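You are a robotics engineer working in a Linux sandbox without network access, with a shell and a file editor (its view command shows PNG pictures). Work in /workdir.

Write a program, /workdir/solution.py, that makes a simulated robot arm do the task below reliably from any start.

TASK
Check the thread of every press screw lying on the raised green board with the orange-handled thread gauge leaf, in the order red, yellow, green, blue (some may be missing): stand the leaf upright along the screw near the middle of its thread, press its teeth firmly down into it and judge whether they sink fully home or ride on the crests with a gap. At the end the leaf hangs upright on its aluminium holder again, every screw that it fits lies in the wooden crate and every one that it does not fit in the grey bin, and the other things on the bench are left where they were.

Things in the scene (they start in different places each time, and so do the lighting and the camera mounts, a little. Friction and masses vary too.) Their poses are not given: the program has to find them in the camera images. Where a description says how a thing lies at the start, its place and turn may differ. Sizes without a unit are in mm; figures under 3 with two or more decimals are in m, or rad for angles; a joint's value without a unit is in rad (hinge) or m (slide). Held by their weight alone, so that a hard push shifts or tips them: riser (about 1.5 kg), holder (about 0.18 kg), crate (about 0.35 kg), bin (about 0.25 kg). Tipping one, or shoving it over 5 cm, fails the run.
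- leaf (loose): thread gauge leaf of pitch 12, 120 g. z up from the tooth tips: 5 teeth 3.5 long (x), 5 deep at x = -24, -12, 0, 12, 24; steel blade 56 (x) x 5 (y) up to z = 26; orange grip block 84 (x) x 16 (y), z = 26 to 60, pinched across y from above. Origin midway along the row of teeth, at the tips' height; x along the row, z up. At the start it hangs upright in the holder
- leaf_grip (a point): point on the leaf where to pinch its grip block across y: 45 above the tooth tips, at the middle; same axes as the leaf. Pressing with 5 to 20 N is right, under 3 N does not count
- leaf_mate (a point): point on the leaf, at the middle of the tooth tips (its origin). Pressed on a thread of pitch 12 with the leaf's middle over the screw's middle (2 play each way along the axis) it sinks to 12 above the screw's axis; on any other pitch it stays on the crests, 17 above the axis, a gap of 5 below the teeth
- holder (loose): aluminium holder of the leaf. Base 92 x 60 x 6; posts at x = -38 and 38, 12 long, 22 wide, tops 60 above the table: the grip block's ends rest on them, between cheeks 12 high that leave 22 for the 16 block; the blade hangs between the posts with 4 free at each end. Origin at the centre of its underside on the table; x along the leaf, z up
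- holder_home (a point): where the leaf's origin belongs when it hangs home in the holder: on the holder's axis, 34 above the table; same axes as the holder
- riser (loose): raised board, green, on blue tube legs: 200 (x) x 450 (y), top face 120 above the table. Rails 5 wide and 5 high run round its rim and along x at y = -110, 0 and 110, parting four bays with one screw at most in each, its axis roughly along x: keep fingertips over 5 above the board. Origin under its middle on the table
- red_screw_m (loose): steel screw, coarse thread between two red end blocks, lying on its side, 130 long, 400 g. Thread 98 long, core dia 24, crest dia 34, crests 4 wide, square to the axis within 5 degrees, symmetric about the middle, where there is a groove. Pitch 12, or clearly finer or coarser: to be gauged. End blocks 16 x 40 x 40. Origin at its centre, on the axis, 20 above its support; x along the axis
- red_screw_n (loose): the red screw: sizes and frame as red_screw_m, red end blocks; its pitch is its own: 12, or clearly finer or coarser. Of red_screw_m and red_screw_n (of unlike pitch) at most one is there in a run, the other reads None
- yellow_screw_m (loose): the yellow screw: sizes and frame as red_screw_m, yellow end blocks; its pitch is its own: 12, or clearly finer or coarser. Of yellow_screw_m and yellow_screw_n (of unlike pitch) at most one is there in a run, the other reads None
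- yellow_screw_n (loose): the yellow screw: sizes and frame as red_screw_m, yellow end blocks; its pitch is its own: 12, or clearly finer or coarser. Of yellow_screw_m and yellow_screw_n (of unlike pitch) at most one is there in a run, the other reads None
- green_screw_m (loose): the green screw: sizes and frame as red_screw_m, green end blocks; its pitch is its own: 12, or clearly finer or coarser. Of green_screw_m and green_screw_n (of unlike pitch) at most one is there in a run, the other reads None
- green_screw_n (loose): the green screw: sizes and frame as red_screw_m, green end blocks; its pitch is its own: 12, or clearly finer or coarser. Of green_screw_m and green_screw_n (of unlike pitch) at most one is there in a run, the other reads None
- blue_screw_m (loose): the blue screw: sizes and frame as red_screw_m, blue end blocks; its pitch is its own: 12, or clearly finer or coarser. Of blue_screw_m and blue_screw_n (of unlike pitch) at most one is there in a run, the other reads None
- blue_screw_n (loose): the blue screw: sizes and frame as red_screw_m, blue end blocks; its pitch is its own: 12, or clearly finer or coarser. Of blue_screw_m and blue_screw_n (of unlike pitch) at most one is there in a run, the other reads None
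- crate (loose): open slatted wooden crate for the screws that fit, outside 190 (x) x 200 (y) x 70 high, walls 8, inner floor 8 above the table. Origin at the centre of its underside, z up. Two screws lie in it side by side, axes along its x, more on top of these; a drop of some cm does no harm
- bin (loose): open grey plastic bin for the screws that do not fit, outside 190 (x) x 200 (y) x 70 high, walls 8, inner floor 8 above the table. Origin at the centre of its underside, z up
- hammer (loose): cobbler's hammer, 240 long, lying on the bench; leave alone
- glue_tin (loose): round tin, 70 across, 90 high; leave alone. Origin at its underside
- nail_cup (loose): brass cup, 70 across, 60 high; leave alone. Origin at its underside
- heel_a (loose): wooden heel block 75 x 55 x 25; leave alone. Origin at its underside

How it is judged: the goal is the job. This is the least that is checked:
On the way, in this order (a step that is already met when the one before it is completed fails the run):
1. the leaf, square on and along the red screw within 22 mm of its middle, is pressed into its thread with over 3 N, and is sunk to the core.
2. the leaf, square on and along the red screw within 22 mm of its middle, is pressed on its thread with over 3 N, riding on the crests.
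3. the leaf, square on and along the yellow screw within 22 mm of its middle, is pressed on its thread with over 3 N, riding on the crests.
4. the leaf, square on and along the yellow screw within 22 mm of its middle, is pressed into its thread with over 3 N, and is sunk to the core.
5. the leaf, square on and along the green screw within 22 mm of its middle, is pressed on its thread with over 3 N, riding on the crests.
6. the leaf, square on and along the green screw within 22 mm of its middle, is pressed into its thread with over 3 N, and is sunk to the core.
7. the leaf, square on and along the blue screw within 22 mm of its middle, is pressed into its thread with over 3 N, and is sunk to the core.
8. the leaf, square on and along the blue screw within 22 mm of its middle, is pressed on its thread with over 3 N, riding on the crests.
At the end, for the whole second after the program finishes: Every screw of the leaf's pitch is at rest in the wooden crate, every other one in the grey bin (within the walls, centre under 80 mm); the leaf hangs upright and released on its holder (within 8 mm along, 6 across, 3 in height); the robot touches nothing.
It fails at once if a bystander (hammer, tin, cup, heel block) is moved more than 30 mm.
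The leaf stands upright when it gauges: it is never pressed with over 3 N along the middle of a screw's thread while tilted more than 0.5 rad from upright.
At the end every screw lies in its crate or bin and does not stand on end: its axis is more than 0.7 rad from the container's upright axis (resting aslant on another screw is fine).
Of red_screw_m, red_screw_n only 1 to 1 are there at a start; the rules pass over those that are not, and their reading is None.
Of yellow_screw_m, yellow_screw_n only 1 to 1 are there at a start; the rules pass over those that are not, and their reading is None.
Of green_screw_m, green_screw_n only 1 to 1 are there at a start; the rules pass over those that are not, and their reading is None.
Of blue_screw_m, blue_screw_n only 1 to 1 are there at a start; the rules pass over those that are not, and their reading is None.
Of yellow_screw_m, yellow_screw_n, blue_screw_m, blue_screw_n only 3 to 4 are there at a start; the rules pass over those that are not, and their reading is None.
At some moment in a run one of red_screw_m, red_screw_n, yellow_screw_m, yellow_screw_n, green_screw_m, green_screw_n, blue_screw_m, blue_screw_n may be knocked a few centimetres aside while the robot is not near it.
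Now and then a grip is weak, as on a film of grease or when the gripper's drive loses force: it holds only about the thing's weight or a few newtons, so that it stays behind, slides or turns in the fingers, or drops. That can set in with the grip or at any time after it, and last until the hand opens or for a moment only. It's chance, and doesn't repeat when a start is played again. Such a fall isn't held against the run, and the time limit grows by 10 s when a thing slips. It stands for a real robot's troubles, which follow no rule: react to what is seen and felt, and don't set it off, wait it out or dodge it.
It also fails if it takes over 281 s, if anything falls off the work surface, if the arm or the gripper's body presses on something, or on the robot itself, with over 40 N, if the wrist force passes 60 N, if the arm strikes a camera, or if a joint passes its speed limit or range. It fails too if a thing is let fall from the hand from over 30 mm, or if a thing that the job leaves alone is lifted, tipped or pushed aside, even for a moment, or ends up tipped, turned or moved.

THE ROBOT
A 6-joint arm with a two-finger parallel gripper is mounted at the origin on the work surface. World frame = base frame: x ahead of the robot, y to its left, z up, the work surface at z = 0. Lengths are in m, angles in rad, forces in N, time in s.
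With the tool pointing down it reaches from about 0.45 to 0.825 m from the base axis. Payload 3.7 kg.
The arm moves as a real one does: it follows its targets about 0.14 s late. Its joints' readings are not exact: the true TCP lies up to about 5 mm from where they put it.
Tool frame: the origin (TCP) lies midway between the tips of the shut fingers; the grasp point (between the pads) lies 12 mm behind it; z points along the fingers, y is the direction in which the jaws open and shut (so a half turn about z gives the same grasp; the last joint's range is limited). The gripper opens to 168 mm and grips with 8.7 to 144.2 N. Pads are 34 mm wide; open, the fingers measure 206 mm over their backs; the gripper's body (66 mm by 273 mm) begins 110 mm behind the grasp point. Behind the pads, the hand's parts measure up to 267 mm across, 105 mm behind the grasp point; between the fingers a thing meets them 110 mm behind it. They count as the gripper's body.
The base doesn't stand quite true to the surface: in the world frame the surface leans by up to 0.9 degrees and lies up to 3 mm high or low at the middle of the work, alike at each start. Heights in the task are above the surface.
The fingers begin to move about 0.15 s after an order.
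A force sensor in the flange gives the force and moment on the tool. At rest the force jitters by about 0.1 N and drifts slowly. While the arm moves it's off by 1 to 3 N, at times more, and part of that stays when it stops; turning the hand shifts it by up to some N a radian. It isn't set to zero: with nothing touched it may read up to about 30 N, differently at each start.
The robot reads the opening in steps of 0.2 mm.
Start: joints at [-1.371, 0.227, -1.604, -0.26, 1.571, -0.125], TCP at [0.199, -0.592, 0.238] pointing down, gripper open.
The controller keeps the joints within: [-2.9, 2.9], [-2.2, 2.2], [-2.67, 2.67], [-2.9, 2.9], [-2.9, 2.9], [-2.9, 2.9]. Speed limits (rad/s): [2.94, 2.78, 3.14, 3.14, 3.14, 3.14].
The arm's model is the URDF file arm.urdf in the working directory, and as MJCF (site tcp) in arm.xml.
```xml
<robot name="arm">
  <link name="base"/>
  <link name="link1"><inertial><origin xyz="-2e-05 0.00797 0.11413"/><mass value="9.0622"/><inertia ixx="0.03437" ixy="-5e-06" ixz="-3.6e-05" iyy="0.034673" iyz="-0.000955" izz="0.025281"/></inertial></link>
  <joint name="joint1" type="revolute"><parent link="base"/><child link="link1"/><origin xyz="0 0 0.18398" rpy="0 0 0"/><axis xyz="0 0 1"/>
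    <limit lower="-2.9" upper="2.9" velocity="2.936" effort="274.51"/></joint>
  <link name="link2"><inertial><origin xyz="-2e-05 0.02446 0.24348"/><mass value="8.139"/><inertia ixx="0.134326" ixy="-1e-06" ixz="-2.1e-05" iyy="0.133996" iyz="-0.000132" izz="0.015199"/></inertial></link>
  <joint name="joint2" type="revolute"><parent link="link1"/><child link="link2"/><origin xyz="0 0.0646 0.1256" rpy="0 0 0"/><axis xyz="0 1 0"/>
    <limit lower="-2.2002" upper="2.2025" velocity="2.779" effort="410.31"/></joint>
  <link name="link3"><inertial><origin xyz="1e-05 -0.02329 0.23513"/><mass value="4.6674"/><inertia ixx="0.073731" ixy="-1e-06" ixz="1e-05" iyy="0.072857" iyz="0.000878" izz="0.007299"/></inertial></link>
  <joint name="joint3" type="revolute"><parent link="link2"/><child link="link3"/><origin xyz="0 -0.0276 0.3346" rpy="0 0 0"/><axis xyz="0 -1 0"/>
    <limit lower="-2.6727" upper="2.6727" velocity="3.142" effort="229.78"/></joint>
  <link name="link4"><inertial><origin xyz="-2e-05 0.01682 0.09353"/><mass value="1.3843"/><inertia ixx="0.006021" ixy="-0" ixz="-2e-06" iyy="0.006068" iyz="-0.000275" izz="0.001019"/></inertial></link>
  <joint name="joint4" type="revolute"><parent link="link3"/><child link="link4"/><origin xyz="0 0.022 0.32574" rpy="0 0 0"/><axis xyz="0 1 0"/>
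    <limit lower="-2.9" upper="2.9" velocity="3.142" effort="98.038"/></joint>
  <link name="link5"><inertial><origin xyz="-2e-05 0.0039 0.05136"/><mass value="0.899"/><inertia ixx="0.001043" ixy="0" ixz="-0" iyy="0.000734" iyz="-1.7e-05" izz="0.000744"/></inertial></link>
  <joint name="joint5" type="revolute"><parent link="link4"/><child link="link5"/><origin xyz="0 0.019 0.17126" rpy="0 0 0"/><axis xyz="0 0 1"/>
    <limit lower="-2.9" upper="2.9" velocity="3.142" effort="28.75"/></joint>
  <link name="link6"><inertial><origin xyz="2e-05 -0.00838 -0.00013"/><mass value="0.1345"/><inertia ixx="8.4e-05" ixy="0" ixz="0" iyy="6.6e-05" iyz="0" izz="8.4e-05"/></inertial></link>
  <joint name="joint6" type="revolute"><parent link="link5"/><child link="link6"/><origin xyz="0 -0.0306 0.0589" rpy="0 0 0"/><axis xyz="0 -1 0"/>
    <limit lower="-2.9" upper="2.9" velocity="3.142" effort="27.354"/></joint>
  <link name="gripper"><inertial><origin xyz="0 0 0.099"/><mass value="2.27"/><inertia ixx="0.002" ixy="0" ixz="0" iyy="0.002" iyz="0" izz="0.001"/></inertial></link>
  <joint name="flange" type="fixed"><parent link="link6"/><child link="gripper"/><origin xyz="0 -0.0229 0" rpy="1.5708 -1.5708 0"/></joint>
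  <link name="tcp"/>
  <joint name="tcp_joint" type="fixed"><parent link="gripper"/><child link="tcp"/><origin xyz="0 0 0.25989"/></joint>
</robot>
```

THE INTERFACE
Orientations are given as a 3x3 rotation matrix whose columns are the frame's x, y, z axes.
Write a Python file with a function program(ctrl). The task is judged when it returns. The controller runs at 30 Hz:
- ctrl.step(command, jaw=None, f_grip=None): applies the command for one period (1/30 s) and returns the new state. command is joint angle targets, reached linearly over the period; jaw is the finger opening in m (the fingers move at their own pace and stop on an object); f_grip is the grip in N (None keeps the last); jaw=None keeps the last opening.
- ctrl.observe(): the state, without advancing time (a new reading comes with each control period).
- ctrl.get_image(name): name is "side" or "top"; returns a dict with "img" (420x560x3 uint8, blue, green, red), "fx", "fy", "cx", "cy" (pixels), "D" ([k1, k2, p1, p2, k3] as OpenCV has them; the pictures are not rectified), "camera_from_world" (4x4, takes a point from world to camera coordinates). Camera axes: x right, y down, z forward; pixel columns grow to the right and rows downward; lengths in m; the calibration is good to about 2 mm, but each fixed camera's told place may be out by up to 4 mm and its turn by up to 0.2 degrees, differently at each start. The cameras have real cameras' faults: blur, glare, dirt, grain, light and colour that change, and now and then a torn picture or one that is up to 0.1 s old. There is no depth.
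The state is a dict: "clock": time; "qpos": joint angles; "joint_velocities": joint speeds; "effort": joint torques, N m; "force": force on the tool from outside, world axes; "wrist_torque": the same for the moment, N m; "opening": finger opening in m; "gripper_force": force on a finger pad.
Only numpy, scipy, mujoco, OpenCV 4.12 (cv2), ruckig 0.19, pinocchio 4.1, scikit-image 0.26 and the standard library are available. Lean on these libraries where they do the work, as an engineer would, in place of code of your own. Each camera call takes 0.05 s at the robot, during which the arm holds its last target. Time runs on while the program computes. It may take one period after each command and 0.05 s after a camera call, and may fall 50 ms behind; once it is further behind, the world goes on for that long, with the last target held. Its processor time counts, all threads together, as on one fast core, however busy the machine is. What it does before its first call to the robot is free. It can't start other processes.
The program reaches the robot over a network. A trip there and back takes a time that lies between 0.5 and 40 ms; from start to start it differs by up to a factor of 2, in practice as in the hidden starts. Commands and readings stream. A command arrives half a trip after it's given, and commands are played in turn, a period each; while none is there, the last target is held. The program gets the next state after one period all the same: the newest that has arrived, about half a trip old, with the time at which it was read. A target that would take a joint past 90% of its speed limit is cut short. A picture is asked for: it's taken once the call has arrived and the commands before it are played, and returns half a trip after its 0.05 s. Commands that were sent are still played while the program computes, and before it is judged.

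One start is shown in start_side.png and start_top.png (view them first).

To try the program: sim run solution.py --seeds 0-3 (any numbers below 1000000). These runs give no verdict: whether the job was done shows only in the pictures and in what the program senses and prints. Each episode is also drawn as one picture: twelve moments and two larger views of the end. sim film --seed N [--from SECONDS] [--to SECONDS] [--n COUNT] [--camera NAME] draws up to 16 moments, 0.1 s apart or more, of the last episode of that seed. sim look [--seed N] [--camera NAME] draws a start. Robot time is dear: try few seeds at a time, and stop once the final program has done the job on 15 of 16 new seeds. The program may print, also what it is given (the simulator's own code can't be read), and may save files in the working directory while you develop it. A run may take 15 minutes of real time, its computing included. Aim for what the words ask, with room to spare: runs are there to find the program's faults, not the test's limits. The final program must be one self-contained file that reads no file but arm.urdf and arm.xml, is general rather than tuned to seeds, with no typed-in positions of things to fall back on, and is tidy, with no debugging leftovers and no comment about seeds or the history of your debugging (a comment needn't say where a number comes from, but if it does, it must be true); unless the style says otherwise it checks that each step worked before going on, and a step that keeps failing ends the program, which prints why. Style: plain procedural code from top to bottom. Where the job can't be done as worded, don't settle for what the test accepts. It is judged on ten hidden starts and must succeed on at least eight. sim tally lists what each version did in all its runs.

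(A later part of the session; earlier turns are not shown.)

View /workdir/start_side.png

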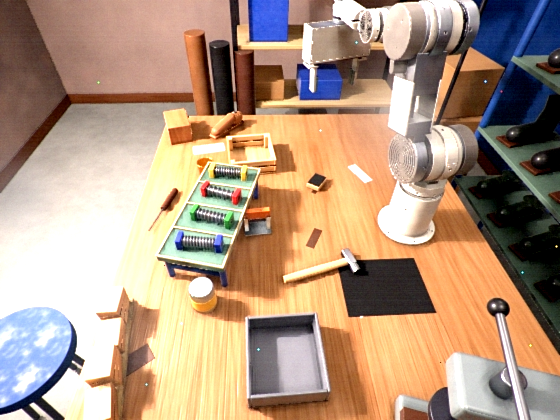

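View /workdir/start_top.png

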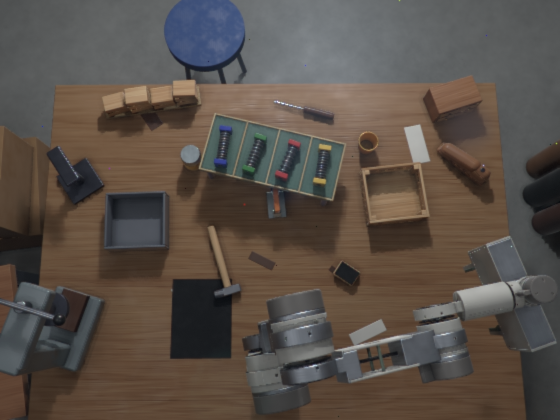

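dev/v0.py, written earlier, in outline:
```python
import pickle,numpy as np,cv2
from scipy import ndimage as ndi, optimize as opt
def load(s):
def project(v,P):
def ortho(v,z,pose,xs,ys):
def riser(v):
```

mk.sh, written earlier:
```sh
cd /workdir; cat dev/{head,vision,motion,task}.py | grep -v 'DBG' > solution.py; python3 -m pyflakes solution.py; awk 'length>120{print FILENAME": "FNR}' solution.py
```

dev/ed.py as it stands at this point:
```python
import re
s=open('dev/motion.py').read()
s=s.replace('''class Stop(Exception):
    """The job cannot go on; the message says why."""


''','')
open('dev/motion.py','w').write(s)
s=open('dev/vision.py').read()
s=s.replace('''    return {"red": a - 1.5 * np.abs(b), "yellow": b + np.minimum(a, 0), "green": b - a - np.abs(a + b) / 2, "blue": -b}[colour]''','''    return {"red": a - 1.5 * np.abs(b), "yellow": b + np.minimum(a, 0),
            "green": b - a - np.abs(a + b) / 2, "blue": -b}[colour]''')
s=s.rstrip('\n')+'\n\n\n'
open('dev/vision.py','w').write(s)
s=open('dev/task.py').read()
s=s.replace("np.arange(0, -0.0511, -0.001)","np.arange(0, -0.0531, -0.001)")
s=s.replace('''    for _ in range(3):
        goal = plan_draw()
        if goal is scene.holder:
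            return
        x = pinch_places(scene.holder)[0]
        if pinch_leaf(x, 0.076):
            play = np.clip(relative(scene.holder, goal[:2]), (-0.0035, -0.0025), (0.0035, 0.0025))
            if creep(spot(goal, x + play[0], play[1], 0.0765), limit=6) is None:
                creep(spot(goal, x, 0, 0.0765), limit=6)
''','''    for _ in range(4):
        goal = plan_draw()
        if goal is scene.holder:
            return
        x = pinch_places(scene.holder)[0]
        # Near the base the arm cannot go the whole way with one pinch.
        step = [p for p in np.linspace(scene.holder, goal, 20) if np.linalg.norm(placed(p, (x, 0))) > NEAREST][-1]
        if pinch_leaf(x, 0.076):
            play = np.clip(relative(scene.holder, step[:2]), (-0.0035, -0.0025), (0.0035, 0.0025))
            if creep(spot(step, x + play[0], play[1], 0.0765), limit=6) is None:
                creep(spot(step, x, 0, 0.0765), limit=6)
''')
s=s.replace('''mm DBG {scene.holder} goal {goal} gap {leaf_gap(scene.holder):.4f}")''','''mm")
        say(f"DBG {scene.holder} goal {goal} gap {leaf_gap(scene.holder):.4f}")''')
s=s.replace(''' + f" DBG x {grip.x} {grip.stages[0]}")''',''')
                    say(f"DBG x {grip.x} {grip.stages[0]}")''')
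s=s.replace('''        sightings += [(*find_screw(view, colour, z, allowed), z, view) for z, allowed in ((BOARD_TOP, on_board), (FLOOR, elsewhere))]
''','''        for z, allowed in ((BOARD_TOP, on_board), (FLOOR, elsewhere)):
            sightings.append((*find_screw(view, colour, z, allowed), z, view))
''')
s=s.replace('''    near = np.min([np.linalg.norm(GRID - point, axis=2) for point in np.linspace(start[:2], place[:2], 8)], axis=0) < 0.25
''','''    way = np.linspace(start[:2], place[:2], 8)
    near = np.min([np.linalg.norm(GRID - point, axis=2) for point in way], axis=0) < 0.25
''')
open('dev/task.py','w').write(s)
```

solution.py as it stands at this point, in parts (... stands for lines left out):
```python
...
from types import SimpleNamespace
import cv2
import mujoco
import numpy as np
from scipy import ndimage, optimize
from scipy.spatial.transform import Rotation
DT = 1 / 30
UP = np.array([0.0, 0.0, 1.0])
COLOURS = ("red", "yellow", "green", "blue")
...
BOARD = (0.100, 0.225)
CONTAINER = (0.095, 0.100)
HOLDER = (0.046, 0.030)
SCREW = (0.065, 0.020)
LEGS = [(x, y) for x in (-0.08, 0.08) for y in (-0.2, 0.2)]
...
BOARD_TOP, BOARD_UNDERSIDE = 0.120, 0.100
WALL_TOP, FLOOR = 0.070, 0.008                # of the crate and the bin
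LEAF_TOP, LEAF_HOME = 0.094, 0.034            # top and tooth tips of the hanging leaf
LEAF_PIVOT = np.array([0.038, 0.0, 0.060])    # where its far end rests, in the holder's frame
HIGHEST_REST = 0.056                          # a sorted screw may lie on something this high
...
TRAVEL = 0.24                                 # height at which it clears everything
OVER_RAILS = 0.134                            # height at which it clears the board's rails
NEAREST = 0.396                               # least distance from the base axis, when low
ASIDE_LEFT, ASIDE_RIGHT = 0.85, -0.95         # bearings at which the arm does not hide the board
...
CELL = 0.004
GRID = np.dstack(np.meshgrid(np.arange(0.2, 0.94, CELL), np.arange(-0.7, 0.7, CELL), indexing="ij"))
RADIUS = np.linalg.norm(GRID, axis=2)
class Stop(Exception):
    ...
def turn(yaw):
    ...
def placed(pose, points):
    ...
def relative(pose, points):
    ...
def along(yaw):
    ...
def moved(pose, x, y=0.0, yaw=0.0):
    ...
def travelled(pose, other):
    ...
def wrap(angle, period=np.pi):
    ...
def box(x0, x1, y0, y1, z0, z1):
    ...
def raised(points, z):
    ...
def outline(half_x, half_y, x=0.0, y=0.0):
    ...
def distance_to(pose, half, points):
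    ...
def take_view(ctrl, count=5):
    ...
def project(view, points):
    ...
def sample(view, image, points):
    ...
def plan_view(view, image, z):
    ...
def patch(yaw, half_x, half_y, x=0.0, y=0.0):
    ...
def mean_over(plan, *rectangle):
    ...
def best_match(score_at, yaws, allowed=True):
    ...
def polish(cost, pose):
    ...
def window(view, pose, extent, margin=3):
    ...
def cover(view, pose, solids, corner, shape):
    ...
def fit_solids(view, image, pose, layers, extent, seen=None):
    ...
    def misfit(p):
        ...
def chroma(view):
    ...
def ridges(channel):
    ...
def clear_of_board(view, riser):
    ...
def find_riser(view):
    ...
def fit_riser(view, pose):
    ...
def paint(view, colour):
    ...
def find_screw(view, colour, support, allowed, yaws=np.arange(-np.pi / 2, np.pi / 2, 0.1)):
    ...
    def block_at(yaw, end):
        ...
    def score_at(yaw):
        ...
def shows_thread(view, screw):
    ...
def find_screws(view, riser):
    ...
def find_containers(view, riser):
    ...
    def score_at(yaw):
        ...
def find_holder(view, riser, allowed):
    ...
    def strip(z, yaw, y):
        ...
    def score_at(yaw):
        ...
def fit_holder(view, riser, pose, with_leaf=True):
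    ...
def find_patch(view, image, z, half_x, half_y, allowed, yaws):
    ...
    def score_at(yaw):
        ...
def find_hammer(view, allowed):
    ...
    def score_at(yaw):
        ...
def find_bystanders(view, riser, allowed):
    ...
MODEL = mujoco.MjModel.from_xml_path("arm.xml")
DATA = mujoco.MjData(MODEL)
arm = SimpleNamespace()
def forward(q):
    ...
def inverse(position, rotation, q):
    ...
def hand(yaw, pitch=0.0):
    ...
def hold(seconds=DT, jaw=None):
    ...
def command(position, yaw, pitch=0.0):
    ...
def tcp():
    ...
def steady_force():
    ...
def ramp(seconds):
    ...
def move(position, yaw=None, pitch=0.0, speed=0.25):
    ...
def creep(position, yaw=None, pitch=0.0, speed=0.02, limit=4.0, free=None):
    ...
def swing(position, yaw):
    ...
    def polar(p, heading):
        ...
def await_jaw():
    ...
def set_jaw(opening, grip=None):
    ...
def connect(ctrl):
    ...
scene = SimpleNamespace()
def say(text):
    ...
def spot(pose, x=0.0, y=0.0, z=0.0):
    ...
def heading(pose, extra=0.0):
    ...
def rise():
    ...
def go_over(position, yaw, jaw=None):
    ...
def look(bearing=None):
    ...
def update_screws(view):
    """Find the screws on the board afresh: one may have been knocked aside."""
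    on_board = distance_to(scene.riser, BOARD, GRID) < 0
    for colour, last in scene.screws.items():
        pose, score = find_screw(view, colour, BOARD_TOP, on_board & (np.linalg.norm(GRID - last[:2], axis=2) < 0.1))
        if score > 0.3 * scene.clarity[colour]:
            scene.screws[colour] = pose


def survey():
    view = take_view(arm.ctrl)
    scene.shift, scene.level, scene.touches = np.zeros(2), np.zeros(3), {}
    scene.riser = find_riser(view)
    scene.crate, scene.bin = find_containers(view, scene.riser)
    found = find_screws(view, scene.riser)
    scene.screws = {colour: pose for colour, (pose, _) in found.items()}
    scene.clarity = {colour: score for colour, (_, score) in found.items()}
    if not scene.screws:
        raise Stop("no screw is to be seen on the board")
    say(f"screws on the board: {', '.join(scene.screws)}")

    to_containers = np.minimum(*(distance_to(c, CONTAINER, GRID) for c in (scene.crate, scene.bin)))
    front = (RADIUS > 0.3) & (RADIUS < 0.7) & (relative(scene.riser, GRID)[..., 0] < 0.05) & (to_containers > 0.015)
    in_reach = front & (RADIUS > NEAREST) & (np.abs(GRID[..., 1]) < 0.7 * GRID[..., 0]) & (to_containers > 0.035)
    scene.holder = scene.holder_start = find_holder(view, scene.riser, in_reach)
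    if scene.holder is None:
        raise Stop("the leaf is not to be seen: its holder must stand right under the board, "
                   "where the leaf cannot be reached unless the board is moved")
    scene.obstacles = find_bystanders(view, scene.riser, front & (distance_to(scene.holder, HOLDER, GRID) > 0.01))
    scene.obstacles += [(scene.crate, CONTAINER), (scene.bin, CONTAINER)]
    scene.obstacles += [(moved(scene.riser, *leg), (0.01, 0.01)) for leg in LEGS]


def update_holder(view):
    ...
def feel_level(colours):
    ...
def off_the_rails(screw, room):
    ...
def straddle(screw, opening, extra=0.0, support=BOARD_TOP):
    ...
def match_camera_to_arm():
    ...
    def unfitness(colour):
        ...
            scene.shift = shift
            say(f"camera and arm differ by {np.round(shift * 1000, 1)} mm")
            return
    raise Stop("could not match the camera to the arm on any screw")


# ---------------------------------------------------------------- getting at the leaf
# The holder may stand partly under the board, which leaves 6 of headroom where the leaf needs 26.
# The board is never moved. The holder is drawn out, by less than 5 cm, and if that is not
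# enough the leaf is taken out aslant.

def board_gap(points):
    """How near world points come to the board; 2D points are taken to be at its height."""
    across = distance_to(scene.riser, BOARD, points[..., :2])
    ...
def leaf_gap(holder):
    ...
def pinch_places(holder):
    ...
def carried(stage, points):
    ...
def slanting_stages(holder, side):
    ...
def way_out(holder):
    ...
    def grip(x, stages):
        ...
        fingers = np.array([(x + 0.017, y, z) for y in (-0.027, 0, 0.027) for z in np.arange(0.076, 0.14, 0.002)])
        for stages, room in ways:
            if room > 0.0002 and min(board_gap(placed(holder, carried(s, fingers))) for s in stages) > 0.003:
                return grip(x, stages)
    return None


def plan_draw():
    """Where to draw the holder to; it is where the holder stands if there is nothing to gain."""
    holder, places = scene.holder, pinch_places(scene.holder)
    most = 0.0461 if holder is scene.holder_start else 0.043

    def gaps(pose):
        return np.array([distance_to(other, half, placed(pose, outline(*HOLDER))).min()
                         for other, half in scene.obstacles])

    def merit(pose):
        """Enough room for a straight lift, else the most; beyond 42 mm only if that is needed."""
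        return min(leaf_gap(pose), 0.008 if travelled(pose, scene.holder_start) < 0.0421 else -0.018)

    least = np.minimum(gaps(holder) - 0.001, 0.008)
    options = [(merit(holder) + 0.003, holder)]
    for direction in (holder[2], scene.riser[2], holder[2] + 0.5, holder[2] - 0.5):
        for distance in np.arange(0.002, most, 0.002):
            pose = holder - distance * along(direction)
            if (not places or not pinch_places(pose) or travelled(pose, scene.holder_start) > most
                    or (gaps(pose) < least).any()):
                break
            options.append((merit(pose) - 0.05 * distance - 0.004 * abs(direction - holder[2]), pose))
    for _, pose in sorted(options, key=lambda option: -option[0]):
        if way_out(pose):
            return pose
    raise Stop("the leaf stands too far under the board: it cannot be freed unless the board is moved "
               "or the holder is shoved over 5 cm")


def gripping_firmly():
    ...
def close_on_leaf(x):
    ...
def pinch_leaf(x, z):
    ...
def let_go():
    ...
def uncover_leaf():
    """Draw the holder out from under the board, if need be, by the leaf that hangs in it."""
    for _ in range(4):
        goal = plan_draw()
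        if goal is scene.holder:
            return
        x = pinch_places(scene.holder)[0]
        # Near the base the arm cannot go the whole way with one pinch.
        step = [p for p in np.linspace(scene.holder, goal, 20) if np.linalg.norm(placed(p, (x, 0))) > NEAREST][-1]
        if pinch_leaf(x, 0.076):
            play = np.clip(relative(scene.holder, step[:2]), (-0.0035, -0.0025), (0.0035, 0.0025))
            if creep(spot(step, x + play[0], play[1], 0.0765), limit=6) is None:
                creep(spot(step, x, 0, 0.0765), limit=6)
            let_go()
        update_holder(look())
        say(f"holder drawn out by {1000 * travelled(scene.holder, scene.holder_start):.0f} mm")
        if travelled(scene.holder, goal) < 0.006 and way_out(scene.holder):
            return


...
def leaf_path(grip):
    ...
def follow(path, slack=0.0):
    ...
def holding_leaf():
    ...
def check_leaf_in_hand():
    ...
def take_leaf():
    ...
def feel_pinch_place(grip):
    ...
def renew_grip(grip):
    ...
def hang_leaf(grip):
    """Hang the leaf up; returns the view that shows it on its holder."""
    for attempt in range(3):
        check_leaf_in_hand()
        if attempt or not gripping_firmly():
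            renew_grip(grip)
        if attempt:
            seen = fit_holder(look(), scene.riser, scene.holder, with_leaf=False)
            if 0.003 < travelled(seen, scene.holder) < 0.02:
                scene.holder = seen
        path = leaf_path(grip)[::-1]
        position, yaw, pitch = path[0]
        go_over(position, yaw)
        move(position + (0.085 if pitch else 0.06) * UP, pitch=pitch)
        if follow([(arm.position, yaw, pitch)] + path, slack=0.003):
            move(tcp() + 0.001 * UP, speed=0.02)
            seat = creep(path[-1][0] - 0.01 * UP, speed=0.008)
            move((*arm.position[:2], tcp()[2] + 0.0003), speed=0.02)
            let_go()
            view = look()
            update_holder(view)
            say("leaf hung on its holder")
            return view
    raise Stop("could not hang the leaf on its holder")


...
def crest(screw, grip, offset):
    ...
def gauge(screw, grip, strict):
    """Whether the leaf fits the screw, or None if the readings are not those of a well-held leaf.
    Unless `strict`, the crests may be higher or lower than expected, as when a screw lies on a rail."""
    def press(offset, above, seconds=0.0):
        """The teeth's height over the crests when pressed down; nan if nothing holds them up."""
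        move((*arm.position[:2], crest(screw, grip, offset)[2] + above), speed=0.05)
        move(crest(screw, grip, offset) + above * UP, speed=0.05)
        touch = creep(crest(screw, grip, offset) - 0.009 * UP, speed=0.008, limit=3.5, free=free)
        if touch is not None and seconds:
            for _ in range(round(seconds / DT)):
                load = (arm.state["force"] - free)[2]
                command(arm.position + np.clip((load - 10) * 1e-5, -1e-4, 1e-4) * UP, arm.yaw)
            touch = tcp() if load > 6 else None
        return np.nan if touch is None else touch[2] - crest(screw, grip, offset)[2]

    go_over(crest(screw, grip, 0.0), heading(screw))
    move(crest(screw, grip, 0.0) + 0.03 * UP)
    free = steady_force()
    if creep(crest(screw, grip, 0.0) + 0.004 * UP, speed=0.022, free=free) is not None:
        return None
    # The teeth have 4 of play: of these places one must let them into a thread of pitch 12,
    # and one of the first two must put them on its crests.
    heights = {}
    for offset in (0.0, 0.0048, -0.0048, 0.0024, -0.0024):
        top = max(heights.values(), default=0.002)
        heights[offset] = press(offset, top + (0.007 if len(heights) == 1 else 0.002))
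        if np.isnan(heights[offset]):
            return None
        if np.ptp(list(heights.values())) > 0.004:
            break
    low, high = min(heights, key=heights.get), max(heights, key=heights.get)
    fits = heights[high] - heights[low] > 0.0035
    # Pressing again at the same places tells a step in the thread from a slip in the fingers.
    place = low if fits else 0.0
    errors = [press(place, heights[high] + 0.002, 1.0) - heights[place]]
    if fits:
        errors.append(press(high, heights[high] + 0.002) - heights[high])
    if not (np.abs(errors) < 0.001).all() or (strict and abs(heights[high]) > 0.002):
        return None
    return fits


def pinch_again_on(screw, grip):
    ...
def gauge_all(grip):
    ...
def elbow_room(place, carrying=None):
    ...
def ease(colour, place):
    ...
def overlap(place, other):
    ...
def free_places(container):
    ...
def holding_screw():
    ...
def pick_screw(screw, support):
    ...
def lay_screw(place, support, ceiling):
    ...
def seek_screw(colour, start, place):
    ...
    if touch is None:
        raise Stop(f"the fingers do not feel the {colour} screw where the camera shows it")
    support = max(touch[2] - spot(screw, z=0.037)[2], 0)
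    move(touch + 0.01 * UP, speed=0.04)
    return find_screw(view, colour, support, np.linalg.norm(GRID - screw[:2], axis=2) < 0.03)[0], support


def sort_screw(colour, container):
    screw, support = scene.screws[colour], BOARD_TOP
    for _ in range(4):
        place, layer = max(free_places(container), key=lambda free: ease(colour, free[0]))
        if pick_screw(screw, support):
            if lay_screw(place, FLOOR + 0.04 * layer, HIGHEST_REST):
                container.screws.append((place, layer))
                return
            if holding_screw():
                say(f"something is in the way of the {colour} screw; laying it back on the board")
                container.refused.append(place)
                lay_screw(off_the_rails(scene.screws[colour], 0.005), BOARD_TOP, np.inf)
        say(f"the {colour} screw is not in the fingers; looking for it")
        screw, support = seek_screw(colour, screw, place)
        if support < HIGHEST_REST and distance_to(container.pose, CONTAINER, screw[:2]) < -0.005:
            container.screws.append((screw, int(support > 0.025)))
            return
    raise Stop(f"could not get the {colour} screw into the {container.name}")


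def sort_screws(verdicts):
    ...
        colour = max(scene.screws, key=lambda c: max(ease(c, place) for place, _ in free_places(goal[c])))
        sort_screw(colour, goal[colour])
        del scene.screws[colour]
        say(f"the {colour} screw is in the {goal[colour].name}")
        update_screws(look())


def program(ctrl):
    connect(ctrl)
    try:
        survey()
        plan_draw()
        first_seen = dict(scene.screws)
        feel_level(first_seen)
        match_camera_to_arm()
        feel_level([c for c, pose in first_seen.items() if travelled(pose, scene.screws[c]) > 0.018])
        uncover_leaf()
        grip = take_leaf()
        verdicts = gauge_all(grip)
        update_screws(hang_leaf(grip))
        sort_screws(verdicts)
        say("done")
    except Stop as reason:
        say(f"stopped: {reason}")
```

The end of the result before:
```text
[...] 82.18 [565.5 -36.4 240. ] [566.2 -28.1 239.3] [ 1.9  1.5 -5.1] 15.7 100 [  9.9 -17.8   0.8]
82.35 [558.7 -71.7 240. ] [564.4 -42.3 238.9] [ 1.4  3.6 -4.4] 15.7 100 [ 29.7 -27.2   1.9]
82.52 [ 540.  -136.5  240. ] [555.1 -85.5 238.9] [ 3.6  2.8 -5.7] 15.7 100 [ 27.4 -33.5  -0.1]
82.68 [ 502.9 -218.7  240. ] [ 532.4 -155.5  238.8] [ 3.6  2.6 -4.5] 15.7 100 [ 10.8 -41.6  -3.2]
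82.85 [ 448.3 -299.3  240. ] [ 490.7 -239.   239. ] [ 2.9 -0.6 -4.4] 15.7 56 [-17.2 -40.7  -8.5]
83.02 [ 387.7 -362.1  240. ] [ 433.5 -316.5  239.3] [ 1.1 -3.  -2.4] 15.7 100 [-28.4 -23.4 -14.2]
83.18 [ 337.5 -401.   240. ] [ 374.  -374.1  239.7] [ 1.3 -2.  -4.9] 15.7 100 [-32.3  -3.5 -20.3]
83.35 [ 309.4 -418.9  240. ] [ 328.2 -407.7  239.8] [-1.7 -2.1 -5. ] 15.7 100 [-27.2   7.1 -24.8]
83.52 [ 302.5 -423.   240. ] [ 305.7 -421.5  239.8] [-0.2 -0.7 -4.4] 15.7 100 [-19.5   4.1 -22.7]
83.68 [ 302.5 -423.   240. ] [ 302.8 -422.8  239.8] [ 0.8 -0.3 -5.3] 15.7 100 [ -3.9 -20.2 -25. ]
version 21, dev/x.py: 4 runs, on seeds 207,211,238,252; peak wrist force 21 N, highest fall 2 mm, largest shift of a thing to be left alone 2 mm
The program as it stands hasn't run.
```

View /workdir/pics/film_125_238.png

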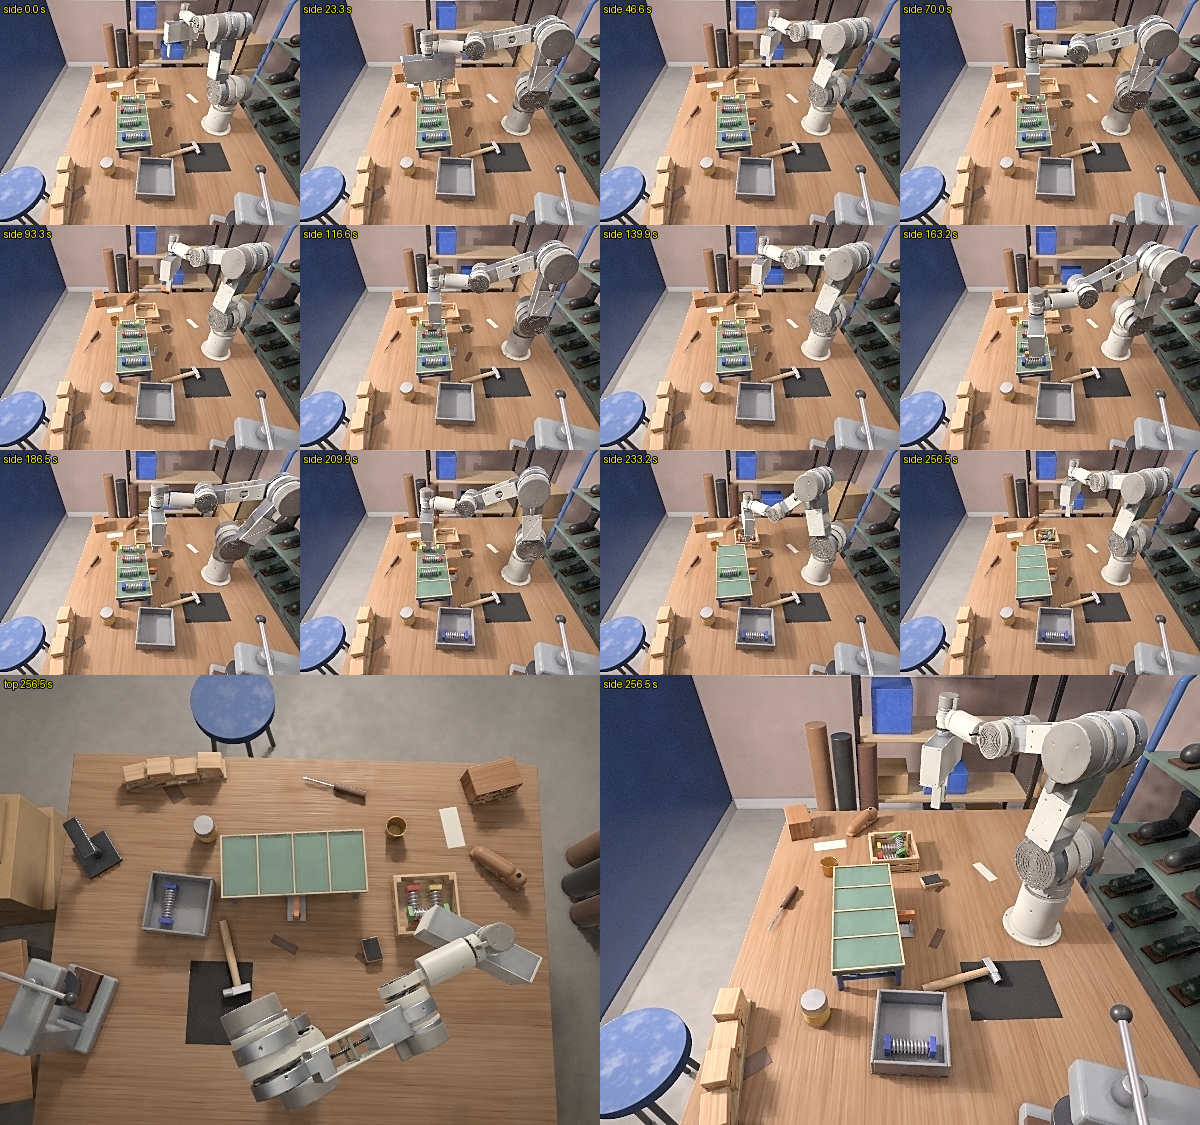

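```bash
cd /workdir; cat > dev/ed.py <<'E'
s=open('dev/task.py').read()
s=s.replace('''        move((*arm.position[:2], crest(screw, grip, offset)[2] + above), speed=0.05)
        move(crest(screw, grip, offset) + above * UP, speed=0.05)
''','''        start = crest(screw, grip, offset) + above * UP
        move((*arm.position[:2], start[2] + 0.001), speed=0.035)
        hold(0.1)
        move(start, speed=0.03)
''')
s=s.replace('''        pose, score = find_screw(view, colour, BOARD_TOP, on_board & (np.linalg.norm(GRID - last[:2], axis=2) < 0.1))
''','''        near = on_board & (np.linalg.norm(GRID - last[:2], axis=2) < 0.08)
        pose, score = find_screw(view, colour, BOARD_TOP, near, last[2] + np.arange(-0.6, 0.61, 0.15))
''')
s=s.replace('''            seat = creep(path[-1][0] - 0.01 * UP, speed=0.008)
            say(f"DBG seat {None if seat is None else (seat-path[-1][0])*1e3}")
''','''            creep(path[-1][0] - 0.01 * UP, speed=0.008)
            say(f"DBG seat {(tcp()-path[-1][0])*1e3}")
''')
open('dev/task.py','w').write(s)
E
python3 dev/ed.py; bash dev/mk.sh; python3 - <<'E'
import time,sys,cProfile,pstats; sys.path.insert(0,'dev')
from v0 import load
exec(open('solution.py').read()); say=print; arm.ctrl=None
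v=load(211)['top'];take_view=lambda c:v
survey()
cProfile.run('update_screws(v);fit_riser(v,scene.riser)','/tmp/p');pstats.Stats('/tmp/p').sort_stats('cumtime').print_stats(14)
E
sed -n 455,1090p solution.py | grep -n "" | sed -n 1,5p; grep -n "def look" -A12 solution.py
```

```text
screws on the board: red, yellow, green, blue
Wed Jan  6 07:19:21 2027    /tmp/p

         111272 function calls in 0.611 seconds

   Ordered by: cumulative time
   List reduced from 200 to 14 due to restriction <14>

   ncalls  tottime  percall  cumtime  percall filename:lineno(function)
        1    0.000    0.000    0.611    0.611 {built-in method builtins.exec}
        1    0.000    0.000    0.611    0.611 <string>:1(<module>)
        1    0.002    0.002    0.596    0.596 <string>:562(update_screws)
        4    0.001    0.000    0.586    0.146 <string>:246(find_screw)
        4    0.002    0.001    0.322    0.081 <string>:149(best_match)
       36    0.001    0.000    0.317    0.009 <string>:257(score_at)
       72    0.002    0.000    0.315    0.004 <string>:252(block_at)
      360    0.001    0.000    0.313    0.001 <string>:144(mean_over)
      360    0.270    0.001    0.270    0.001 {filter2D}
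       10    0.000    0.000    0.215    0.022 <string>:156(polish)
        4    0.000    0.000    0.204    0.051 <string>:179(fit_solids)


1:    change = np.array([*position, arm.yaw if yaw is None else yaw, pitch]) - start
2:    length = max(np.linalg.norm(change[:3]), 0.25 * np.abs(change[3:]).max())
3:    for s in ramp(max(length / speed, np.sqrt(length / 0.25), 0.15)):
4:        p = start + s * change
5:        command(p[:3], p[3], p[4])
551:def look(bearing=None):
552-    """Swing the arm aside, out of the top camera's view of the board, and take a view."""
553-    if bearing is None:
554-        bearing = ASIDE_LEFT if arm.position[1] > 0.05 else ASIDE_RIGHT
555-    go_over(0.52 * along(bearing), min(bearing + 0.5, 0.1))
556-    hold(0.15)
557-    view = take_view(arm.ctrl)
558-    scene.riser = fit_riser(view, scene.riser)
559-    return view
560-
561-
562-def update_screws(view):
563-    """Find the screws on the board afresh: one may have been knocked aside."""
```

```bash
cd /workdir; cat > dev/ed.py <<'E'
s=open('dev/task.py').read()
for a,b in [
("which leaves 6 of headroom where the leaf needs 26.","which leaves 6 mm of headroom where the leaf needs 26 mm."),
("The teeth have 4 of play: of these places one must let them into a thread of pitch 12,","The teeth have 4 mm of play: of these places one must let them into a thread of pitch 12,"),
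("def survey():\n",'def survey():\n    """Find everything from where the arm starts."""\n'),
("def sort_screw(colour, container):\n",'def sort_screw(colour, container):\n    """Carry a screw to its container, going after it if it slips."""\n'),
("def program(ctrl):\n",'def program(ctrl):\n    """Do the whole job, or stop and say why not."""\n'),
("        plan_draw()\n        first_seen","        plan_draw()  # stops before anything is touched if the leaf cannot be freed\n        first_seen"),
('''        say("done")''','''        say("done: the leaf hangs on its holder and all screws are sorted")'''),
]:
    assert a in s,a; s=s.replace(a,b)
open('dev/task.py','w').write(s)
E
python3 dev/ed.py; bash dev/mk.sh; grep -n -i "seed\|dbg\|pickle" solution.py; for f in $(grep -o "^def [a-z_]*" solution.py | cut -c5-) $(grep -oE "^[A-Z_]+" solution.py); do [ $(grep -c "\b$f\b" solution.py) -lt 2 ] && echo unused $f; done; cat dev/cap.py; md5sum solution.py; sim run solution.py --seeds 3001-3004
```

```text
unused E
unused L
import pickle, time, os, numpy as np
def program(ctrl):
    s=ctrl.observe()
    d={'top':[ctrl.get_image('top') for _ in range(5)],'side':[ctrl.get_image('side') for _ in range(5)],'s':s}
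    name='data/cap_%d.pkl'%(int(abs(d['top'][0]['camera_from_world'][0,3])*1e7))
    pickle.dump(d,open(name,'wb'))
    print(name, s, ctrl.observe()['clock'])
    for c in ('top','side'):
        print({k:v for k,v in d[c][0].items() if k!='img'})
82f037ad1bd2a4e246087bdca358fcee  solution.py
seed 3001: ran (63.76 s, 5.27 s of it while the program computed)
  peaks (forces smoothed over 0.04 s; joint_speed as a share of its limit): {'wrist_N': 11.33, 'joint_speed': 0.57}
  printed:
       0.0 s  screws on the board: red, green, blue
      27.4 s  camera and arm differ by [-0.   3.9] mm
      39.3 s  holder drawn out by 7 mm
      49.8 s  leaf taken
      61.8 s  stopped: the leaf has slipped out of the fingers, and cannot be picked up lying down
seed 3002: ran (182.85 s, 7.91 s of it while the program computed)
  peaks (forces smoothed over 0.04 s; joint_speed as a share of its limit): {'wrist_N': 15.03, 'joint_speed': 0.57}
  printed:
       0.0 s  screws on the board: red, yellow, green, blue
      30.6 s  camera and arm differ by [ 0.7 -0.2] mm
      45.9 s  leaf taken
      61.3 s  red: the teeth sink home
      75.3 s  yellow: the teeth sink home
      90.2 s  green: the teeth ride on the crests
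     103.0 s  blue: the teeth sink home
     115.9 s  leaf hung on its holder
     131.3 s  the blue screw is in the crate
     149.8 s  the red screw is in the crate
     163.3 s  the yellow screw is in the crate
     179.2 s  the green screw is in the bin
     181.3 s  done: the leaf hangs on its holder and all screws are sorted
seed 3003: ran (202.31 s, 8.96 s of it while the program computed)
  peaks (forces smoothed over 0.04 s; joint_speed as a share of its limit): {'wrist_N': 15.68, 'joint_speed': 0.59}
  printed:
       0.0 s  screws on the board: red, yellow, green, blue
      30.7 s  camera and arm differ by [-4.9  3.8] mm
      44.0 s  holder drawn out by 45 mm
      60.6 s  leaf taken aslant
      77.2 s  red: the teeth ride on the crests
      90.2 s  yellow: the teeth sink home
     103.7 s  green: the teeth sink home
     116.8 s  blue: the teeth sink home
     138.0 s  leaf hung on its holder
     151.7 s  the red screw is in the bin
     167.8 s  the blue screw is in the crate
     184.0 s  the yellow screw is in the crate
     198.4 s  the green screw is in the crate
     200.8 s  done: the leaf hangs on its holder and all screws are sorted
seed 3004: ran (192.94 s, 8.86 s of it while the program computed)
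  peaks (forces smoothed over 0.04 s; joint_speed as a share of its limit): {'wrist_N': 19.14, 'joint_speed': 0.59}
  printed:
       0.0 s  screws on the board: red, yellow, green, blue
      30.3 s  camera and arm differ by [-5.8 -0.1] mm
      43.4 s  holder drawn out by 38 mm
      53.5 s  leaf taken
      71.0 s  red: the teeth ride on the crests
      85.7 s  yellow: the teeth ride on the crests
      99.4 s  green: the teeth sink home
     114.7 s  blue: the teeth ride on the crests
     127.5 s  leaf hung on its holder
     142.3 s  the green screw is in the crate
     158.3 s  the yellow screw is in the bin
     174.5 s  the red screw is in the bin
     188.9 s  the blue screw is in the bin
     191.4 s  done: the leaf hangs on its holder and all screws are sorted
seed 3001 drawn, picture: /workdir/pics/film_129_3001.png
seed 3002 drawn, picture: /workdir/pics/film_129_3002.png
seed 3003 drawn, picture: /workdir/pics/film_129_3003.png
seed 3004 drawn, picture: /workdir/pics/film_129_3004.png
4 run
```

```bash
cd /workdir; sim film --seed 3001 --from 49 --to 63 --n 16 --camera top; sim tally | tail -2
```

View /workdir/pics/film_129_3001.png

```text
picture: /workdir/pics/part_1_3001.png
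version 21, dev/x.py: 4 runs, on seeds 207,211,238,252; peak wrist force 21 N, highest fall 2 mm, largest shift of a thing to be left alone 2 mm
version 22, solution.py as it stands: 4 runs, on seeds 3001-3004; peak wrist force 19 N, highest fall 15 mm, largest shift of a thing to be left alone 3 mm
```

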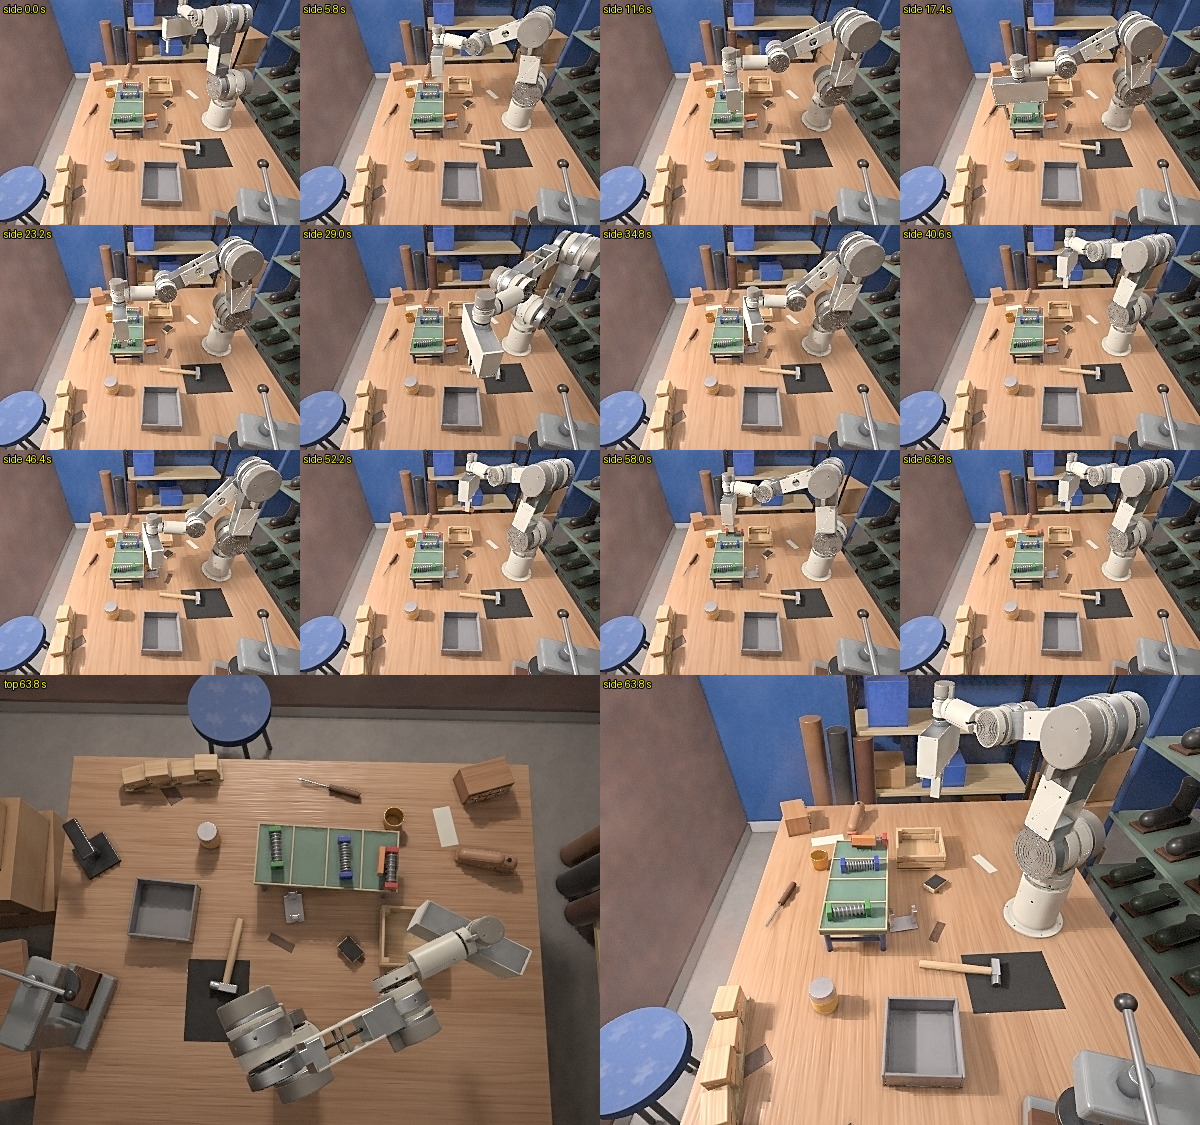

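```bash
cd /workdir; sim film --seed 3001 --from 55 --to 61 --n 16 --camera side; python3 -c "
import cv2
a=cv2.imread('pics/film_129_3001.png');print(a.shape)
cv2.imwrite('pics/z.png',np.hstack([cv2.resize(a[800:920,320:440],None,fx=6,fy=6,interpolation=2),cv2.resize(a[800:920,800:920],None,fx=6,fy=6,interpolation=2)])) if (np:=__import__('numpy')) else 0"; ls -t pics | head -3
```

View /workdir/pics/part_2_3001.png

View /workdir/pics/z.png

```text
picture: /workdir/pics/part_2_3001.png
(1125, 1200, 3)
z.png
part_2_3001.png
part_1_3001.png
```

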